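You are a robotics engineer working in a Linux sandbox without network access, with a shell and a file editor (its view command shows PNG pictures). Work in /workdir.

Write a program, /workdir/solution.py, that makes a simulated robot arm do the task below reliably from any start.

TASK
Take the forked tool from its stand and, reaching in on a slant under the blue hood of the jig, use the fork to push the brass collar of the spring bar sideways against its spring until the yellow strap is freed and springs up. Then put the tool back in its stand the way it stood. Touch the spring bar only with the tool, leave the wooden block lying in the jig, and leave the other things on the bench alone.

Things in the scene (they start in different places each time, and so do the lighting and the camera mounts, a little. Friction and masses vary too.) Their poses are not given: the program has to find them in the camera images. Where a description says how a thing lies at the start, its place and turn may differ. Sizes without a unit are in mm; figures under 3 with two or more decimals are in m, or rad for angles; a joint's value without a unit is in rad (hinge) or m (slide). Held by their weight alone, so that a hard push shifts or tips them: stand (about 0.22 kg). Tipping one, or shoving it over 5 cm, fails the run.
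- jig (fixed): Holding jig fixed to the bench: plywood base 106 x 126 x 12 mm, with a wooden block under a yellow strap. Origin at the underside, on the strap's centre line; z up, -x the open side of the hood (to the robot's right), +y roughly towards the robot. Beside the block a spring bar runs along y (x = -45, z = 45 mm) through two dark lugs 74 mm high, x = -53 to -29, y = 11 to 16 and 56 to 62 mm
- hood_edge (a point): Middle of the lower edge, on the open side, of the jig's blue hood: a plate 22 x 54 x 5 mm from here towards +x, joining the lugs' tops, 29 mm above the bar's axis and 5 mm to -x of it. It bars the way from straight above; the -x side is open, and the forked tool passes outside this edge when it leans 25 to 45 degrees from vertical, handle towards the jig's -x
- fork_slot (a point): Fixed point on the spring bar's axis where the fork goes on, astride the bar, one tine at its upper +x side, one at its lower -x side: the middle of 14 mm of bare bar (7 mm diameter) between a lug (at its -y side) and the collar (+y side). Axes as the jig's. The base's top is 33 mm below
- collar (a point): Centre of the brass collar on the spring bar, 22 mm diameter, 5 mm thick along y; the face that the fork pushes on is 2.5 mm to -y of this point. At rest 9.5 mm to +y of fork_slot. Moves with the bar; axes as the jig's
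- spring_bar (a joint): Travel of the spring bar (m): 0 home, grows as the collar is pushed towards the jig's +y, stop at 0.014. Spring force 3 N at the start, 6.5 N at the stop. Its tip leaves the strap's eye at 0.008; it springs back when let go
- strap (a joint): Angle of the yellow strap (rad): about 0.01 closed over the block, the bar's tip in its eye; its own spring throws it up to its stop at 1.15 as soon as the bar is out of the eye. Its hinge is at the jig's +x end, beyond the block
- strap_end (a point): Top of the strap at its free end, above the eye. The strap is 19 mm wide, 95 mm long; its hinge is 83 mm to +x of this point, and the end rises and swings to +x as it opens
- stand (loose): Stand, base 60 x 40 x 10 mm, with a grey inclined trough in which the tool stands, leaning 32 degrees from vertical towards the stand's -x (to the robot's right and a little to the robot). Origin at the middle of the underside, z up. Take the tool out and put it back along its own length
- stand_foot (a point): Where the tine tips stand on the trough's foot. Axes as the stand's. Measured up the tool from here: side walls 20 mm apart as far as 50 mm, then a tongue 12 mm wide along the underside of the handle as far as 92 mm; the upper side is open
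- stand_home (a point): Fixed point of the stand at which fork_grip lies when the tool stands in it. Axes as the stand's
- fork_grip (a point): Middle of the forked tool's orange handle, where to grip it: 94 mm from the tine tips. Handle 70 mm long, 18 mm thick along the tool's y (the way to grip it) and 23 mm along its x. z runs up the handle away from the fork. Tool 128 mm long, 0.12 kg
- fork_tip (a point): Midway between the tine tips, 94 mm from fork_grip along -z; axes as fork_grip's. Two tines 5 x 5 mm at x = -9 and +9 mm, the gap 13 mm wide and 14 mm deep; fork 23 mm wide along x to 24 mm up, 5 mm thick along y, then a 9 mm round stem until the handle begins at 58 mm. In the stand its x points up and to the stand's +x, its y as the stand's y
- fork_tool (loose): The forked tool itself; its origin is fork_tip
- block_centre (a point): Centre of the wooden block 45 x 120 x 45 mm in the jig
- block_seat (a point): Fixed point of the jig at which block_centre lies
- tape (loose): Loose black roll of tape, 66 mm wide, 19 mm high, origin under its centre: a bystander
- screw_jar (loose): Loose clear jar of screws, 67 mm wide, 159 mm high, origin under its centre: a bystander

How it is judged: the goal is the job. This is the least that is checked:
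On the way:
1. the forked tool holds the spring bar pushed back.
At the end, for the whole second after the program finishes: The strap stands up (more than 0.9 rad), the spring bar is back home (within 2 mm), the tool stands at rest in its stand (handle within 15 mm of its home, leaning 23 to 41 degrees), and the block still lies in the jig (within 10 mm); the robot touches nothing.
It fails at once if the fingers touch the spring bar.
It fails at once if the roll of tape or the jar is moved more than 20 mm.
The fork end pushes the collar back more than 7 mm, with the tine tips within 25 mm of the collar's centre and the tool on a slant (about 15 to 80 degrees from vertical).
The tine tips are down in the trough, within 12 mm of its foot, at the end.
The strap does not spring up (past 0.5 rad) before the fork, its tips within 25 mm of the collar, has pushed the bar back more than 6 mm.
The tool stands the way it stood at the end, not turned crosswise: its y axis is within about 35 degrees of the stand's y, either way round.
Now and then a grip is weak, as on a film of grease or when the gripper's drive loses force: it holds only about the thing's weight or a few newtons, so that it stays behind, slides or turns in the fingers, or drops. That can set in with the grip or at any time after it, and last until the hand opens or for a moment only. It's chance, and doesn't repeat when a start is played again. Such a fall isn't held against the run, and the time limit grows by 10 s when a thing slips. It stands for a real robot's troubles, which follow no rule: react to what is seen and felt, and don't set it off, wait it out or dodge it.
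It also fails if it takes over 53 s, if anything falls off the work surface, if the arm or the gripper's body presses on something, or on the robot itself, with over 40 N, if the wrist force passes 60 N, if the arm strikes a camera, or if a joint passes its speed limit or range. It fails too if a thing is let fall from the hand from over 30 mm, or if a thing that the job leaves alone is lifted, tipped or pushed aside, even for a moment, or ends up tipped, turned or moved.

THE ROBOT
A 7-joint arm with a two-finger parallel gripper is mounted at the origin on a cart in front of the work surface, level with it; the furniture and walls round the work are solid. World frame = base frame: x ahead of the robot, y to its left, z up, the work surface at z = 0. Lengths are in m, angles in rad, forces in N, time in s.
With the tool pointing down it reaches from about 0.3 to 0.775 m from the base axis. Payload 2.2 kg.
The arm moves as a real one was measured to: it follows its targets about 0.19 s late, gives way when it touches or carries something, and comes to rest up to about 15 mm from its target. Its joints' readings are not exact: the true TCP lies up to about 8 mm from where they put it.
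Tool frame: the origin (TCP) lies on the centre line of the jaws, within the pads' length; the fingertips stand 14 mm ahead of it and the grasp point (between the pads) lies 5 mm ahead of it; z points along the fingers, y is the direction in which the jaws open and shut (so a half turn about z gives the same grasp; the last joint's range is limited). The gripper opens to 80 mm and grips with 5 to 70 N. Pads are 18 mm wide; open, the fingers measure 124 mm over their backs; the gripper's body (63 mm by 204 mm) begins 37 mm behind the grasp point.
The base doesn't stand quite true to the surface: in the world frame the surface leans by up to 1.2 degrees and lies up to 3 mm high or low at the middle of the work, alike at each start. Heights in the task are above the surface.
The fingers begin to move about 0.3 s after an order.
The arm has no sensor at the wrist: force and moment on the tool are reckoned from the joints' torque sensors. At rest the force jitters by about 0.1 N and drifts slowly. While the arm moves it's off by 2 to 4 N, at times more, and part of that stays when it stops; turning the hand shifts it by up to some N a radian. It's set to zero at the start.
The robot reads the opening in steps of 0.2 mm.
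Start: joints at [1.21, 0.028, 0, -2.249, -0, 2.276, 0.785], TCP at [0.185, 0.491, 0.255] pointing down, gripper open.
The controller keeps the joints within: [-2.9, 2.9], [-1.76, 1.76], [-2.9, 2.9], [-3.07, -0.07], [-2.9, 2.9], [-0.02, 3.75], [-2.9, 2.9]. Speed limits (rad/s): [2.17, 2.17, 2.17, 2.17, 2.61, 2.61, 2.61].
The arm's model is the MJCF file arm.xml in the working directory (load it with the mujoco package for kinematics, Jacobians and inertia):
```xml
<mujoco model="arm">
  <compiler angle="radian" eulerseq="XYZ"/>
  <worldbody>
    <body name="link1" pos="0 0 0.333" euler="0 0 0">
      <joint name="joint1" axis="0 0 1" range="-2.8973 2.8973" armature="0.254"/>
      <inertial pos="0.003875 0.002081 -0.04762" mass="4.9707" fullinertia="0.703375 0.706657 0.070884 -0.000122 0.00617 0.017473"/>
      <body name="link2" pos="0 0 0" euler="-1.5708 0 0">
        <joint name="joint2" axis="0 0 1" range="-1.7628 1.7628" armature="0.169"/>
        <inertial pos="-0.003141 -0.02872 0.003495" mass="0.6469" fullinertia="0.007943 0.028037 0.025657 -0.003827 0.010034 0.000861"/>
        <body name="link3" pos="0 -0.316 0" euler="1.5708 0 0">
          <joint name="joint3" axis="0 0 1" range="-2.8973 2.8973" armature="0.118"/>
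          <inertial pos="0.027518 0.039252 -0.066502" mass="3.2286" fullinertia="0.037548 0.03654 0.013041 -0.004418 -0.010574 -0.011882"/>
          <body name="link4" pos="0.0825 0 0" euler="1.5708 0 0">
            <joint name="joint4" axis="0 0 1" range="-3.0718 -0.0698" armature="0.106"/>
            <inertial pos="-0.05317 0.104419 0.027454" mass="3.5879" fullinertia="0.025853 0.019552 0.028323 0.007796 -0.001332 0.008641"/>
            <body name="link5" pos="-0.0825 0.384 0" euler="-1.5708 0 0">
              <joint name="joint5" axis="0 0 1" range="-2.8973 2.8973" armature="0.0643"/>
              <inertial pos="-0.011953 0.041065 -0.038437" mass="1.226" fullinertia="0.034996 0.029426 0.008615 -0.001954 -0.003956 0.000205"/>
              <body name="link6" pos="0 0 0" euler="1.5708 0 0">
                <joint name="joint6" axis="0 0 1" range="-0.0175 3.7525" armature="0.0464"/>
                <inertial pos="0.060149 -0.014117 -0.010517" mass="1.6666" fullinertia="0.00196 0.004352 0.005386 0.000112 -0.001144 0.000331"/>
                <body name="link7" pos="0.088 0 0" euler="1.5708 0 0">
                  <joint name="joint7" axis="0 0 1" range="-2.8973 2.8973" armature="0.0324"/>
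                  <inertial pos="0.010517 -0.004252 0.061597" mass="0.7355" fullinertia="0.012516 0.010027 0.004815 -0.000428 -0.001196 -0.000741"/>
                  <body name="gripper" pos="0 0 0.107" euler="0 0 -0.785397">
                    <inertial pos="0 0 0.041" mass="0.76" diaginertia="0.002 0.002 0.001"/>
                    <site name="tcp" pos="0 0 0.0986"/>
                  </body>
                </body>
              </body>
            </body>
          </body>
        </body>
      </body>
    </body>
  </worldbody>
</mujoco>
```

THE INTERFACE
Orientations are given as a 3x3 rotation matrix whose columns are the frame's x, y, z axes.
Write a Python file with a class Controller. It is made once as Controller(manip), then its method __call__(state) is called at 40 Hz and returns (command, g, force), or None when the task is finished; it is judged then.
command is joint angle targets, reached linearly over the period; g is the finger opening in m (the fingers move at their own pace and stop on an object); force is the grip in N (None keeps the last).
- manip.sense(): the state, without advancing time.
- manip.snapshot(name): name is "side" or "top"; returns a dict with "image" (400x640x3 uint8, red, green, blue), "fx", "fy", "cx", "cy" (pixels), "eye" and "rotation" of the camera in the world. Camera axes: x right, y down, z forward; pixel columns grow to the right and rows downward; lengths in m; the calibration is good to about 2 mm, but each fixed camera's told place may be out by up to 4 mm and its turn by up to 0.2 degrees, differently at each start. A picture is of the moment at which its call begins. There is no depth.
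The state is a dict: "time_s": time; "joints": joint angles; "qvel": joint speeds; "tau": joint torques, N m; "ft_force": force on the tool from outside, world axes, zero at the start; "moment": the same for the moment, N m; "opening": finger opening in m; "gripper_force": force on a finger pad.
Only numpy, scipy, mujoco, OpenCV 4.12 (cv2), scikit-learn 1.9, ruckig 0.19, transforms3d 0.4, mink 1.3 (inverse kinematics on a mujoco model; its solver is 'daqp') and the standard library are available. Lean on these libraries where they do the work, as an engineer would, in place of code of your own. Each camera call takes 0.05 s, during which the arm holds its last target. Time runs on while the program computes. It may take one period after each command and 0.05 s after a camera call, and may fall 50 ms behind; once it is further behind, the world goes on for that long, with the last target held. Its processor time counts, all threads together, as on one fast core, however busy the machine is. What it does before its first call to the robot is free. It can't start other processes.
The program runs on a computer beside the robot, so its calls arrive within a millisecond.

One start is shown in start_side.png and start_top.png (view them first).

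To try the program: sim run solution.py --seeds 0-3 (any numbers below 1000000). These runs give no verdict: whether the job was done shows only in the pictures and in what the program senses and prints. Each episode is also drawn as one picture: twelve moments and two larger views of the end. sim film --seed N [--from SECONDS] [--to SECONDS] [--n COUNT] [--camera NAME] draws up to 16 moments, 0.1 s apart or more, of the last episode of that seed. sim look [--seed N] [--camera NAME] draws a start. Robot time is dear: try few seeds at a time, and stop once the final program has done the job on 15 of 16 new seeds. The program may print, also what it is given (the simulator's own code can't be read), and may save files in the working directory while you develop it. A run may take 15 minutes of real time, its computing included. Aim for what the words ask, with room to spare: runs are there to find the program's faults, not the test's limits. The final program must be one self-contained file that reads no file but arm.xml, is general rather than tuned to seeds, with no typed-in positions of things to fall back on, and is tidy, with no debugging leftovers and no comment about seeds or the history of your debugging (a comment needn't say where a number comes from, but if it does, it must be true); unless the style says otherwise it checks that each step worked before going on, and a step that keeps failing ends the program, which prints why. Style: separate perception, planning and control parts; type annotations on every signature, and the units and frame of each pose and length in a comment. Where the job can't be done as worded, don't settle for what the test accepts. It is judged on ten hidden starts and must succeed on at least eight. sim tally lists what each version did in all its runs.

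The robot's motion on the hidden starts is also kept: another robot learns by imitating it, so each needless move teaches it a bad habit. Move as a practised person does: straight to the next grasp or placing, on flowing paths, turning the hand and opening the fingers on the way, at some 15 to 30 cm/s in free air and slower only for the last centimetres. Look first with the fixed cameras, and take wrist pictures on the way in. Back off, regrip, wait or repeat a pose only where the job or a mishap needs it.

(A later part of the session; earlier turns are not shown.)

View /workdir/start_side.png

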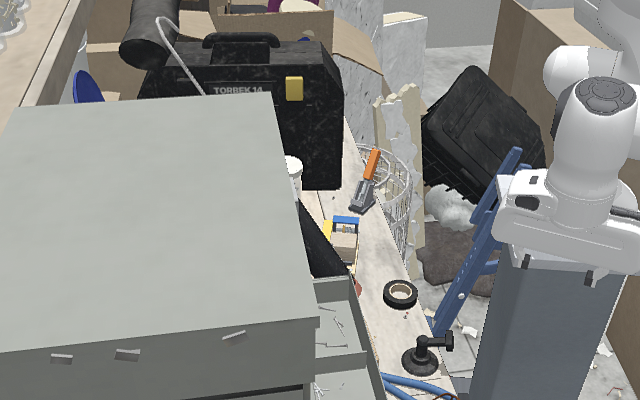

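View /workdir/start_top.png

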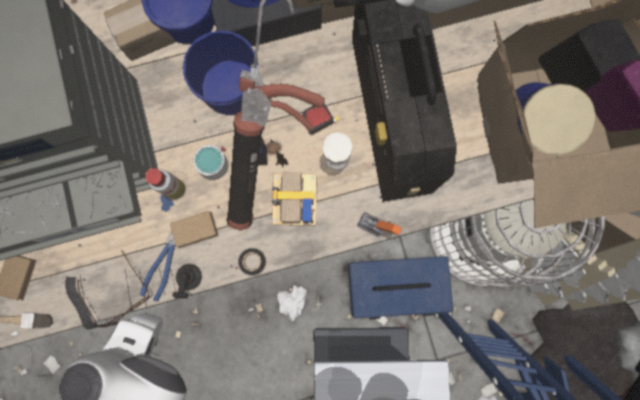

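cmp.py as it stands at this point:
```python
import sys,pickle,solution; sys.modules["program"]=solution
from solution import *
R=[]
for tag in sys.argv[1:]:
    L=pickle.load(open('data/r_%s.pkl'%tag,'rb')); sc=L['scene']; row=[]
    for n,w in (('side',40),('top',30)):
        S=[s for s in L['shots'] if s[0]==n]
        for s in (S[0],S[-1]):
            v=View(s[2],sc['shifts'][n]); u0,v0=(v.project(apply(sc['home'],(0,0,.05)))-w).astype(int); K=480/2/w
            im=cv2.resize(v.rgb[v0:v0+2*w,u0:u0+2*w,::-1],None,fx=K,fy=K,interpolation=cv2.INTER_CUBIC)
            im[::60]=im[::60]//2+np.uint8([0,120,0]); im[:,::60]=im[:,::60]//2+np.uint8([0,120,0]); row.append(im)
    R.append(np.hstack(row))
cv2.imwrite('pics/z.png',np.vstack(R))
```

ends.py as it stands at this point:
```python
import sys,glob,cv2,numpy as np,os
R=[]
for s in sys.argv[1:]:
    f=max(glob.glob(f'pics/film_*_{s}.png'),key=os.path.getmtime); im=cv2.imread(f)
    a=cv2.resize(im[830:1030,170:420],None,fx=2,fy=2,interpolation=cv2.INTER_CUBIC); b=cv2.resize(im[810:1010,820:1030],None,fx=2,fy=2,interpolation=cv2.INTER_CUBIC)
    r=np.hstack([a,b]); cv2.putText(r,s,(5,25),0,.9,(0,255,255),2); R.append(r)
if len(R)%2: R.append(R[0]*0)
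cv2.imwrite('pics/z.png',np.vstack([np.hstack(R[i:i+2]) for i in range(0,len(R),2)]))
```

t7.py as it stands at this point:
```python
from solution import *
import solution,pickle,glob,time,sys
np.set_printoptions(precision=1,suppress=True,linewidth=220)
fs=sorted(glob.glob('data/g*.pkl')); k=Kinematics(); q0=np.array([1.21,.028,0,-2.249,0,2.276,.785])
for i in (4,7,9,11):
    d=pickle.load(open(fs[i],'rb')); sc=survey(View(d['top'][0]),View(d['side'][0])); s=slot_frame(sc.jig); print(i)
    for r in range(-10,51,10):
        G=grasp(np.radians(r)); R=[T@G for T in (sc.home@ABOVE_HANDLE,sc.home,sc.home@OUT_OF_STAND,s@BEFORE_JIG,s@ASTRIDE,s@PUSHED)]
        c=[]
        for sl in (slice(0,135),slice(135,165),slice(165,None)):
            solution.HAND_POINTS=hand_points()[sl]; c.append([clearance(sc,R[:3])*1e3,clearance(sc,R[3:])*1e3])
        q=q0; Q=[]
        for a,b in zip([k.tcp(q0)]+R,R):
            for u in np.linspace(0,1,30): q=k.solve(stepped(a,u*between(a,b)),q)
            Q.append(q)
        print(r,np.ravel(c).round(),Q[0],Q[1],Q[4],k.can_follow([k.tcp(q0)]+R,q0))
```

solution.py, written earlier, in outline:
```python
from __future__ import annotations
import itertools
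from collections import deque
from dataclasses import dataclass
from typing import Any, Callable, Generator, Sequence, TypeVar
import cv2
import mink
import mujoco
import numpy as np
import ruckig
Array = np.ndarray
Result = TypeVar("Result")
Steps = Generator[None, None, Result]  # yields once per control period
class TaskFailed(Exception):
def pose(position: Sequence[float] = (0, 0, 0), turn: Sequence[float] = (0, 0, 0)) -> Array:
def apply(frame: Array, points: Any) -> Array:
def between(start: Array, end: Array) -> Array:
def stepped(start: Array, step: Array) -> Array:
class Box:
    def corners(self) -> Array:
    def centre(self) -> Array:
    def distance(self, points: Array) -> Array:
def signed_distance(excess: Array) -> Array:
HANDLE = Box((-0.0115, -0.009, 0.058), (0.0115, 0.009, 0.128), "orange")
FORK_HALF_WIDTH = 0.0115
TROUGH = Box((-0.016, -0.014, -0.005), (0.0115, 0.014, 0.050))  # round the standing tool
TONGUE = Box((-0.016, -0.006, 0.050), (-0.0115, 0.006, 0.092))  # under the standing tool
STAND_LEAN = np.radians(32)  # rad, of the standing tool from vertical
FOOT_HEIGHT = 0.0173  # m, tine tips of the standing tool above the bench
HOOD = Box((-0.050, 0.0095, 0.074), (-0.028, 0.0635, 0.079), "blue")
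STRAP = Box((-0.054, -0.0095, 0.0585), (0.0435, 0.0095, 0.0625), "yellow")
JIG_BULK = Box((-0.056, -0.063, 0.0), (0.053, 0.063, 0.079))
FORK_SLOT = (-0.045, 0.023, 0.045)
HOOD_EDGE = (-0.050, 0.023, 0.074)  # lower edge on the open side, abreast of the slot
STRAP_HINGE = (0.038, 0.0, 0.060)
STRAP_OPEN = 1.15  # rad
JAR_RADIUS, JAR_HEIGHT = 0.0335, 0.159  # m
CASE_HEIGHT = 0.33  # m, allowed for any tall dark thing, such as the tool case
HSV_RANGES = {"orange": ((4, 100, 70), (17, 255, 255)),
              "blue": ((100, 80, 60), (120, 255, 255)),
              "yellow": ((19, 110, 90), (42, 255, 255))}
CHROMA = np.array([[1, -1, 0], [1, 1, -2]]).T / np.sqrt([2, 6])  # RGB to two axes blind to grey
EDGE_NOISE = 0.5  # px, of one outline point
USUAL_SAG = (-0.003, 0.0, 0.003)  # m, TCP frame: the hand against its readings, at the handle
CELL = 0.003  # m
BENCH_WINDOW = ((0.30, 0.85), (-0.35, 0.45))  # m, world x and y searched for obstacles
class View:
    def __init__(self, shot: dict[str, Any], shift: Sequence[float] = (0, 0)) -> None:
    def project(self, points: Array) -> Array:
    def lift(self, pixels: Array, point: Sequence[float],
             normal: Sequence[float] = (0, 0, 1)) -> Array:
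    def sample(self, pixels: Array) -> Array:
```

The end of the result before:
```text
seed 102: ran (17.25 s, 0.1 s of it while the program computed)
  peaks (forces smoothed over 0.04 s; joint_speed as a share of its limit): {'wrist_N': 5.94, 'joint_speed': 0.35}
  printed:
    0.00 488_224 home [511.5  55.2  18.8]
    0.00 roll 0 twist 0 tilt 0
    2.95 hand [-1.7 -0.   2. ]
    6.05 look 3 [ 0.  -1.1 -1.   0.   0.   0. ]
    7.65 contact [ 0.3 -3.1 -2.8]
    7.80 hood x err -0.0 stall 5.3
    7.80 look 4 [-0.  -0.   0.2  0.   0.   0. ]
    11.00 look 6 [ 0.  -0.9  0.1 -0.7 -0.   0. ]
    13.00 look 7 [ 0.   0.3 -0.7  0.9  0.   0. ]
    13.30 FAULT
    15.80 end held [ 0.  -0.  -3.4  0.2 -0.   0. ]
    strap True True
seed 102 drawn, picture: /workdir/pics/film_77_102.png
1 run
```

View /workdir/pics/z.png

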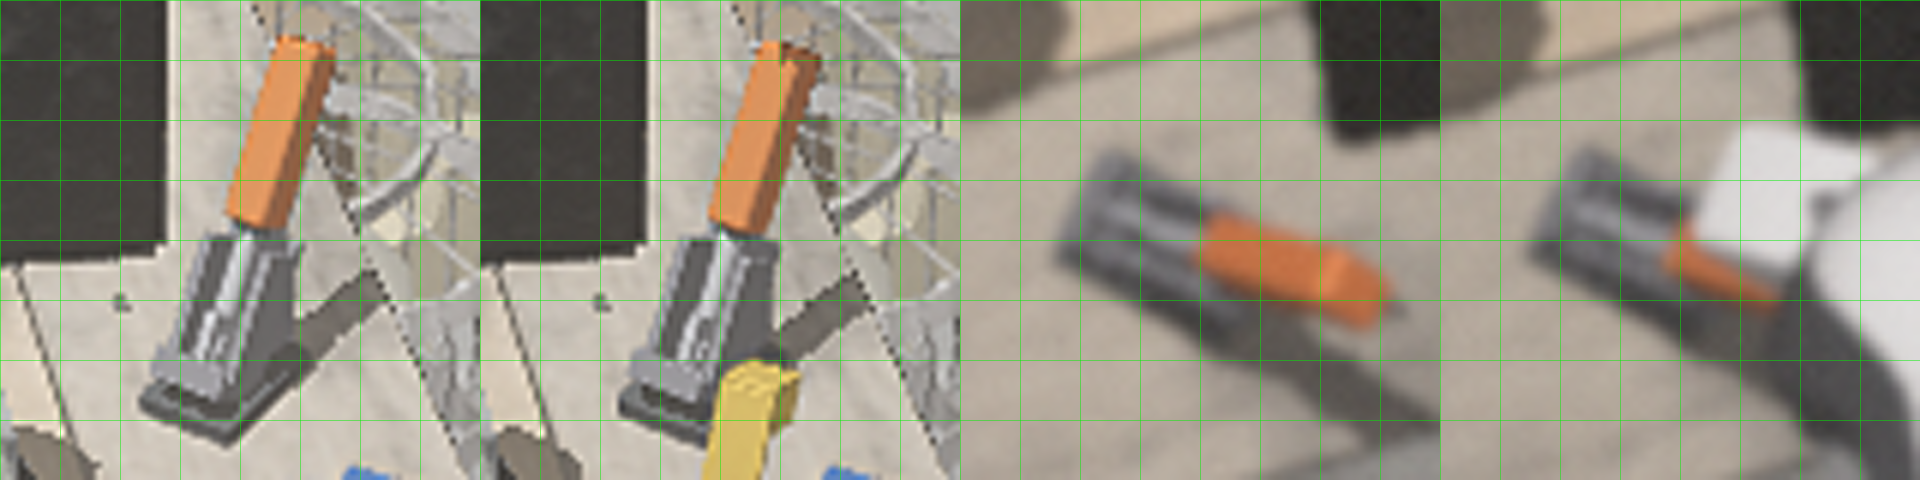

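```bash
cd /workdir && cat solution.py devtail.py > dev.py && cat >> dev.py <<'E'

_mg=Task.measure_grip
def _m(s):
    r=_mg(s)
    if s.strap_free and np.linalg.norm(s.tips_in(s.scene.home)[:2])<0.02 and 'x' not in _S:
        _S['x']=1; s.held=pose((0,0,-0.015))@s.held; _p('FAULT')
    return r
Task.measure_grip=_m
E
sim run dev.py --seeds 102; python cmp.py 488_224
```

View /workdir/pics/z.png

```text
seed 102: ran (17.52 s, 0.1 s of it while the program computed)
  peaks (forces smoothed over 0.04 s; joint_speed as a share of its limit): {'wrist_N': 7.46, 'joint_speed': 0.35}
  printed:
    0.00 488_224 home [511.5  55.2  18.8]
    0.00 roll 0 twist 0 tilt 0
    2.95 hand [-1.7 -0.   2. ]
    6.05 look 3 [ 0.  -1.1 -1.   0.   0.   0. ]
    7.65 contact [ 0.3 -3.1 -2.8]
    7.80 hood x err -0.0 stall 5.3
    7.80 look 4 [-0.  -0.   0.2  0.   0.   0. ]
    11.00 look 6 [ 0.  -0.9  0.1 -0.7 -0.   0. ]
    13.00 look 7 [ 0.   0.3 -0.7  0.9  0.   0. ]
    13.00 FAULT
    14.10 contact [-1.9 -1.3  4.2]
    14.25 wide 8 [  0.    0.6 -15.2   0.4   0.   -0. ]
    14.25 look 8 [  0.    0.4 -15.2   0.2  -0.   -0. ]
    16.07 wide 9 [ 0.  -6.6 -7.1 -1.7  0.   0. ]
    16.07 end held [ 0.   0.4 -3.5  0.3 -0.   0. ]
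    strap True True
seed 102 drawn, picture: /workdir/pics/film_78_102.png
1 run
```

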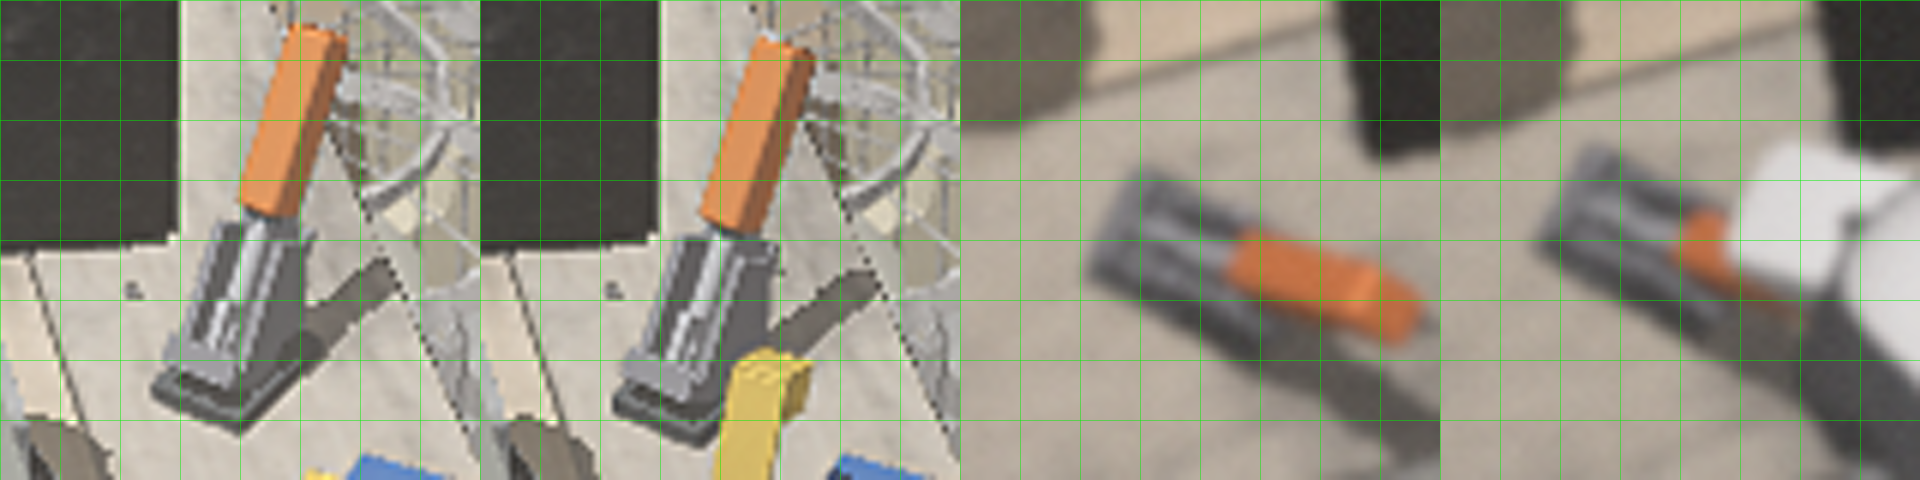

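```bash
cd /workdir && sim run solution.py --seeds 200-205 | grep -v drawn; python ends.py 200 201 202 203 204 205
```

View /workdir/pics/z.png

```text
seed 200: ran (1.55 s, 0.15 s of it while the program computed)
  peaks (forces smoothed over 0.04 s; joint_speed as a share of its limit): {'wrist_N': 0.05, 'joint_speed': 0.0}
  printed:
    Stopped: no grasp keeps the hand clear of the things on the bench.
seed 201: ran (16.87 s, 0.12 s of it while the program computed)
  peaks (forces smoothed over 0.04 s; joint_speed as a share of its limit): {'wrist_N': 5.62, 'joint_speed': 0.38}
seed 202: ran (16.62 s, 0.17 s of it while the program computed)
  peaks (forces smoothed over 0.04 s; joint_speed as a share of its limit): {'wrist_N': 5.56, 'joint_speed': 0.36}
seed 203: ran (17.08 s, 0.16 s of it while the program computed)
  peaks (forces smoothed over 0.04 s; joint_speed as a share of its limit): {'wrist_N': 5.82, 'joint_speed': 0.59}
seed 204: ran (16.95 s, 0.12 s of it while the program computed)
  peaks (forces smoothed over 0.04 s; joint_speed as a share of its limit): {'wrist_N': 5.67, 'joint_speed': 0.36}
seed 205: ran (17.57 s, 0.05 s of it while the program computed)
  peaks (forces smoothed over 0.04 s; joint_speed as a share of its limit): {'wrist_N': 6.0, 'joint_speed': 0.66}
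6 run
Traceback (most recent call last):
  File "/workdir/ends.py", line 4, in <module>
    f=max(glob.glob(f'pics/film_*_{s}.png'),key=os.path.getmtime); im=cv2.imread(f)
ValueError: max() iterable argument is empty
```

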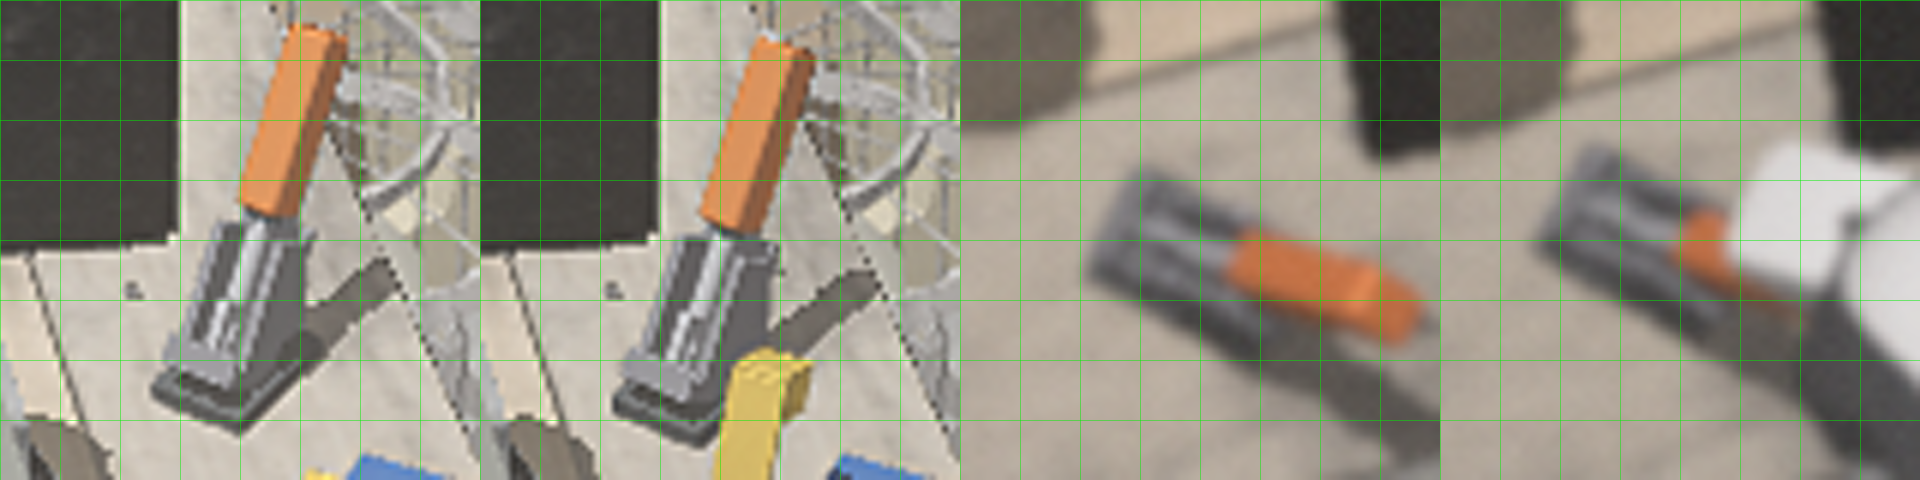

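```bash
cd /workdir && python ends.py 201 202 203 204 205; cat grab.py t6.py; ls data/g* | wc -l; sim run grab.py --seeds 200; ls -t data | head -2; sim look --seed 200 --camera top
```

View /workdir/pics/z.png

```text
import numpy as np, pickle, time, os
class Controller:
    def __init__(s, m): s.m=m
    def __call__(s, st):
        d={n:[s.m.snapshot(n) for _ in range(1)] for n in ("side","top")}
        d['st']=st
        k=len([f for f in os.listdir('data') if f.startswith('g')])
        pickle.dump(d,open(f'data/g{time.time():.3f}.pkl','wb'))
        return None
from solution import *
import pickle,glob,time
np.set_printoptions(precision=1,suppress=True,linewidth=200)
fs=sorted(glob.glob('data/g*.pkl')); k=Kinematics(); q0=np.array([1.21,.028,0,-2.249,0,2.276,.785])
for f in fs:
    d=pickle.load(open(f,'rb')); t=time.time(); sc=survey(View(d['top'][0]),View(d['side'][0])); t1=time.time()
    try: p=make_plan(sc,k,q0)
    except TaskFailed as e: print(sc.jig[:2,3]*1e3,sc.home[:2,3]*1e3,e); continue
    t2=time.time(); s=p.slot; G=p.grasp; h=sc.home@pose(turn=(0,0,p.twist))
    c=[clearance(sc,[T@G]*2)*1e3 for T in (h@G@ABOVE_HANDLE@np.linalg.inv(G),h,sc.home@p.mouth,s@BEFORE_JIG,s@UNDER_HOOD,s@ASTRIDE,s@PUSHED)]
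    print(sc.jig[:2,3]*1e3,sc.home[:2,3]*1e3,sc.jar*1e3,len(sc.cases),"roll",round(np.degrees(np.arcsin(-p.grasp[1,2]))),'twist',round(p.twist*57.3),'tilt',round(57.3*p.slot[:3,2]@sc.jig[:3,1]),"up" if p.mouth[0,3]>.02 else "",np.array(c),'%.2f %.2f'%(t1-t,t2-t1))
40
seed 200: ran (1.4 s)
  peaks (forces smoothed over 0.04 s; joint_speed as a share of its limit): {'wrist_N': 0.05, 'joint_speed': 0.0}
1 run
g1799221402.998.pkl
r_488_224.pkl
picture: /workdir/pics/look_3.png
```

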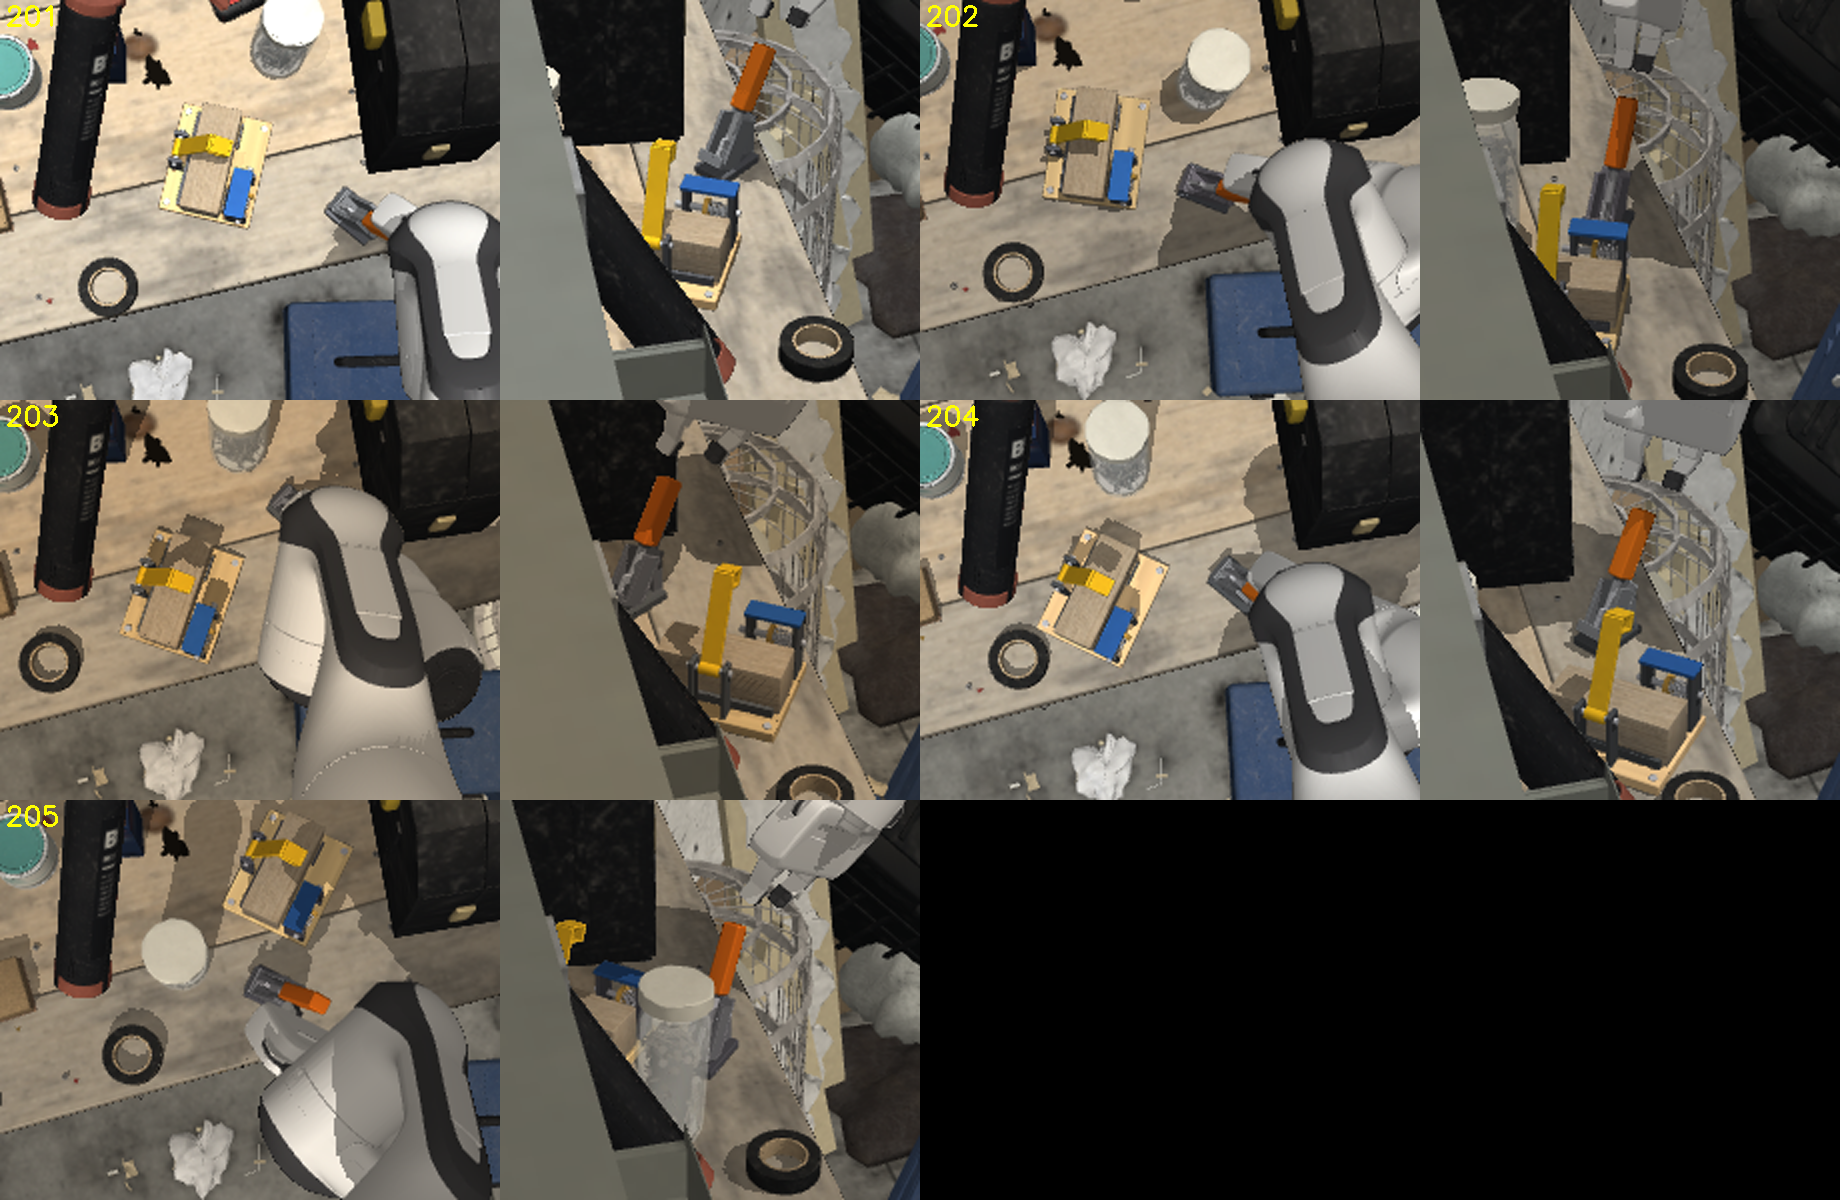

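View /workdir/pics/look_3.png

```bash
cd /workdir && cat > t7.py <<'E'
from solution import *
import pickle,glob,time
np.set_printoptions(precision=1,suppress=True,linewidth=200)
f=sorted(glob.glob('data/g*.pkl'))[-1]; k=Kinematics(); q0=np.array([1.21,.028,0,-2.249,0,2.276,.785])
d=pickle.load(open(f,'rb')); sc=survey(View(d['top'][0]),View(d['side'][0]))
yaw=lambda T:np.degrees(np.arctan2(T[1,0],T[0,0]))
print(sc.jig[:3,3]*1e3,yaw(sc.jig),sc.home[:3,3]*1e3,yaw(sc.home),sc.jar*1e3,[apply(a,b.corners())[::2,:2]*1e3 for a,b in sc.cases])
for r in (-15,0,10,20,25,30,35,40):
    G=grasp(np.radians(r))
    for tw in (0,-10,-20,-30):
        h=sc.home@twisted(np.radians(tw)); m=lambda o:sc.home@o@pose((0,.02*np.sin(np.radians(r)),0),(0,0,np.radians(tw)))
        s=slot_frame(sc.jig,0)
        print(r,tw,np.array([clearance(sc,[T@G]*2)*1e3 for T in (h@G@ABOVE_HANDLE@np.linalg.inv(G),h,m(OUT_OF_STAND),m(UP_FROM_STAND),s@BEFORE_JIG,s@UNDER_HOOD,s@ASTRIDE,s@PUSHED)]))
E
python t7.py; python t6.py
```

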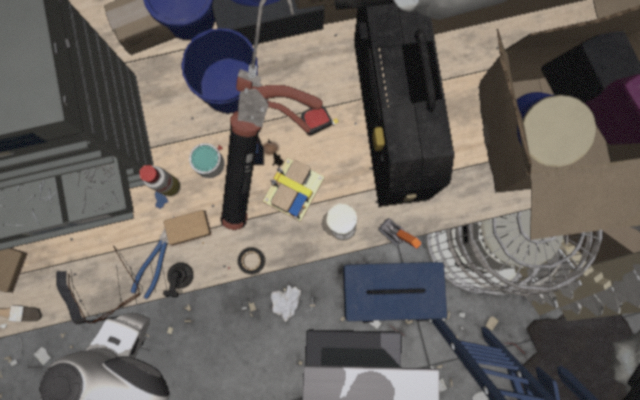

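```text
[573.9 201.1  -2. ] 63.475232199566015 [479.5 -34.9  15.7] 51.46811552671526 [480.  82.] [array([[ 557.9, -180.1],
       [ 531.3,  -10.1],
       [ 876.2, -130.3],
       [ 849.6,   39.6]])]
-15 0 [ 46.1  27.6  51.3  25.5   6.4  -5.1 -17.7 -22.2]
-15 -10 [ 38.9  17.9  44.   18.2   6.4  -5.1 -17.7 -22.2]
-15 -20 [ 35.   11.   39.4  13.6   6.4  -5.1 -17.7 -22.2]
-15 -30 [ 34.5   7.1  37.7  11.9   6.4  -5.1 -17.7 -22.2]
0 0 [ 69.9  35.6  62.8  37.   24.1  -6.6 -21.1 -18.9]
0 -10 [ 59.2  24.8  54.4  28.6  24.1  -6.6 -21.1 -18.9]
0 -20 [ 51.1  16.7  48.6  22.8  24.1  -6.6 -21.1 -18.9]
0 -30 [ 46.   11.6  45.6  19.9  24.1  -6.6 -21.1 -18.9]
10 0 [ 85.5  41.8  71.3  45.5  24.6  -6.1 -22.6 -16.1]
10 -10 [ 72.2  30.2  62.1  36.3  24.6  -6.1 -22.6 -16.1]
10 -20 [ 61.2  21.2  55.4  29.6  24.6  -6.1 -22.6 -16.1]
10 -30 [ 52.9  15.1  51.4  25.6  24.6  -6.1 -22.6 -16.1]
20 0 [ 99.5  47.7  79.5  53.7  23.7  -5.8 -21.2 -16.9]
20 -10 [ 83.6  35.3  69.5  43.7  23.7  -5.8 -21.2 -16.9]
20 -20 [ 69.7  25.4  61.8  36.   23.7  -5.8 -21.2 -16.9]
20 -30 [ 58.2  18.2  56.8  31.   23.7  -5.8 -21.2 -16.9]
25 0 [105.7  50.6  83.4  57.7  22.5  -6.4 -19.7 -16.2]
25 -10 [ 88.6  37.7  72.9  47.2  22.5  -6.4 -19.7 -16.2]
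25 -20 [ 73.3  27.3  64.8  39.   22.5  -6.4 -19.7 -16.2]
25 -30 [ 60.3  19.5  59.2  33.4  22.5  -6.4 -19.7 -16.2]
30 0 [111.5  51.6  87.2  61.4  21.4  -7.3 -20.5 -14.8]
30 -10 [ 93.2  40.   76.3  50.5  21.4  -7.3 -20.5 -14.8]
30 -20 [ 76.5  29.   67.6  41.8  21.4  -7.3 -20.5 -14.8]
30 -30 [ 61.9  20.7  61.5  35.7  21.4  -7.3 -20.5 -14.8]
35 0 [109.8  50.1  90.8  65.   19.6  -8.4 -18.1 -12.8]
35 -10 [ 97.1  42.1  79.4  53.6  19.6  -8.4 -18.1 -12.8]
35 -20 [ 79.1  30.7  70.2  44.5  19.6  -8.4 -18.1 -12.8]
35 -30 [ 62.8  21.3  63.   37.2  19.6  -8.4 -18.1 -12.8]
40 0 [103.5  47.3  94.1  68.5  17.8  -8.7 -15.5 -10.3]
40 -10 [ 99.2  44.1  82.3  56.5  17.8  -8.7 -15.5 -10.3]
40 -20 [ 81.2  32.2  72.6  46.9  17.8  -8.7 -15.5 -10.3]
40 -30 [ 62.6  20.5  63.1  37.3  17.8  -8.7 -15.5 -10.3]
[565.3 202.7] [529.4 100. ] [657.  82.] 1 roll 10 twist 0 tilt 0  [50.3 33.5 38.4 31.3 35.6 35.6 39.2] 0.25 0.22
[486.1 209.8] [489.  -60.9] [648. 157.] 1 roll 0 twist 0 tilt 0  [61.2 30.6 54.8 55.  54.8 51.6 70.4] 0.30 0.15
[477.2 149.6] [493.2 -60. ] [609. 184.] 1 roll 0 twist 0 tilt 0  [56.6 25.7 50.1 72.1 61.  61.3 77.5] 0.25 0.21
[530.1 220.1] [489.4 118. ] [648. 115.] 1 roll 0 twist 0 tilt 0  [58.9 45.8 58.6 51.5 51.8 33.2 32.9] 0.25 0.17
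[570.8 208.3] [473.8 101.3] [648.  94.] 1 roll 0 twist 0 tilt 5  [79.6 52.  78.1 20.5 21.6 18.3 18.9] 0.27 0.15
[480.8 221.1] [487.5  93.8] [597. 166.] 1 roll 0 twist 0 tilt 0  [42.9 35.2 41.4 81.7 54.9 37.6 52.9] 0.25 0.18
[509.3 117.2] [491.5 -55.7] [642. 130.] 1 roll 0 twist 0 tilt 0  [55.3 28.6 49.7 77.8 58.9 52.9 70.8] 0.32 0.24
[597.5 188.3] [480.4  70.5] [570.  79.] 1 roll 15 twist 0 tilt 5  [91.8 52.4 73.5 58.  24.6 14.7 17.3] 0.36 0.24
[480.7 207.5] [480.6 -27.3] [645. 136.] 1 roll 0 twist 0 tilt 0  [67.8 33.3 60.6 64.  58.9 53.5 64.5] 0.26 0.15
[569.4  87.1] [485.6 -25. ] [606. 226.] 1 roll 0 twist 0 tilt 5  [71.3 34.9 63.7 36.3 28.1 16.5 16.5] 0.25 0.14
[546.2 215.1] [537.4 105.3] [651. 115.] 1 roll 5 twist 0 tilt 0  [35.1 26.3 29.4 22.6 26.6 25.7 38.9] 0.24 0.22
[483.7 216.5] [583.4 115.1] [651. 196.] 1 roll 25 twist -20 tilt 0 up [ 23.6   5.9  13.3 133.8 105.2  89.6  91.9] 0.25 0.40
[521.6 163. ] [511.1  30.6] [636. 103.] 1 roll 10 twist 0 tilt 0  [46.3 22.3 33.1 76.8 57.  39.3 54.3] 0.25 0.22
[492.8 200.3] [486.5  89.2] [624. 175.] 1 roll 0 twist 0 tilt 0  [47.5 41.2 46.3 91.1 60.5 41.5 54.6] 0.25 0.20
[527.5 226.1] [544.4 106.6] [651. 109.] 1 roll 15 twist 0 tilt 0  [45.6 21.5 28.3 57.5 61.6 44.4 55.8] 0.24 0.23
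[574.7 199.1] [453.9 114.7] [666. 112.] 1 roll 0 twist 0 tilt 0  [60.6 46.3 57.8 45.6 40.4 20.4 20.6] 0.23 0.17
[485.9 184.6] [489.8 -64.6] [621. 151.] 1 roll 0 twist 0 tilt 0  [57.  27.2 50.8 73.5 66.3 62.4 81.3] 0.23 0.17
[482.  225.4] [488.2  87.5] [651. 139.] 1 roll 0 twist 0 tilt 0  [55.1 49.3 54.  81.4 46.3 28.6 43.5] 0.25 0.16
[515.7 210.1] [486.3 -49.2] [639. 157.] 1 roll 0 twist 0 tilt 0  [ 60.4  32.3  54.5 103.9  98.4  94.3 100.5] 0.25 0.14
[487.2 209.8] [493.1  34.1] [633. 133.] 1 roll 0 twist 0 tilt 0  [53.4 37.  47.6 85.2 61.8 53.4 71.7] 0.24 0.17
[482.2 166. ] [497.1  49.8] [594. 139.] 1 roll 0 twist 0 tilt 0  [40.  30.6 37.7 91.8 62.8 44.4 58.4] 0.22 0.14
[602.5 113.8] [485.9  47.8] [486. 199.] 1 roll 5 twist 0 tilt 5  [58.  41.7 50.6 33.6 29.9 23.5 24. ] 0.23 0.13
[503.9 128.4] [480.2 -19.5] [624. 100.] 1 roll 5 twist 0 tilt 0  [77.3 36.2 66.4 77.7 41.3 21.7 35.6] 0.27 0.17
[496.6 195.8] [492.5  20.5] [624. 175.] 1 roll 0 twist 0 tilt 0  [44.2 26.6 37.8 80.2 57.4 50.2 68.3] 0.26 0.16
[541.8 210.6] [469.8 114.3] [579.  67.] 1 roll 0 twist 0 tilt 0  [81.6 52.  80.4 49.5 49.1 29.5 29.3] 0.25 0.18
[477.1 135.8] [478.7 -45.5] [633. 130.] 1 roll 0 twist 0 tilt 0  [61.2 35.7 55.9 75.  54.6 50.7 67.8] 0.28 0.15
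[492.5 189. ] [596.   98.7] [633. 181.] 1 roll 20 twist -20 tilt 0  [ 17.9   5.   -0.  101.1 101.4  92.8  92.6] 0.25 0.62
[511.5  97.9] [487.5 -47.4] [606. 205.] 1 roll 0 twist 0 tilt 5  [62.2 29.  55.3 75.3 42.4 23.6 38.4] 0.25 0.20
[494.2 191.3] [580.7 121. ] [639. 187.] 1 roll 25 twist -20 tilt -5  [ 33.1  15.5   7.6 134.4 106.   92.7  93.8] 0.27 0.65
[546.7  95.7] [479.8 -40.9] [639. 205.] 1 roll 10 twist 0 tilt 5  [84.9 44.4 70.5 63.6 39.7 22.6 37.6] 0.28 0.17
[523.6 166.4] [492.7  52.1] [654. 154.] 1 roll 5 twist 0 tilt 0  [39.3 23.6 31.9 67.5 53.3 34.  45.5] 0.24 0.27
[498.5 172.5] [498.8  26.4] [621. 151.] 1 roll 5 twist 0 tilt 0  [39.  22.1 32.2 61.8 39.4 20.6 35.6] 0.25 0.23
[491.2 229.6] [483.7 -19.8] [600. 172.] 1 roll 0 twist 0 tilt 0  [67.1 30.5 59.5 65.2 62.3 60.9 70.1] 0.24 0.14
[502.9 207.9] [488.3  87.1] [615. 160.] 1 roll 0 twist 0 tilt 0  [48.7 44.1 46.6 55.3 46.8 26.4 30.8] 0.25 0.17
[491.1 179.4] [593.1 100. ] [633. 190.] 1 roll 15 twist -10 tilt 0  [21.7  8.   6.  70.8 71.6 69.7 88.2] 0.28 0.62
[542.2 190.1] [485.  -68.2] [675.  70.] 1 roll 0 twist 0 tilt 0  [65.7 32.1 58.7 51.6 47.2 43.2 62.2] 0.26 0.17
[519.3 161.6] [485.5 -54.7] [657. 196.] 1 roll 0 twist 0 tilt 0  [66.2 37.6 60.3 42.7 34.1 24.9 43.3] 0.27 0.16
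[504.5 111.8] [482.1 -56.5] [648. 157.] 1 roll 0 twist 0 tilt 0  [67.4 35.1 60.6 72.  44.6 36.2 53.8] 0.26 0.17
[497.4 171.1] [488.9 -22.1] [627. 151.] 1 roll 0 twist 0 tilt 0  [63.7 27.2 56.1 55.2 29.3 32.6 34.3] 0.28 0.21
[568.7 168.7] [487.4  55.2] [ 708. -350.] 1 roll 0 twist 0 tilt 0  [53.3 44.1 51.5 36.4 26.7 16.8 16.8] 0.29 0.21
[573.9 201.1] [479.5 -34.9] no grasp keeps the hand clear of the things on the bench
```

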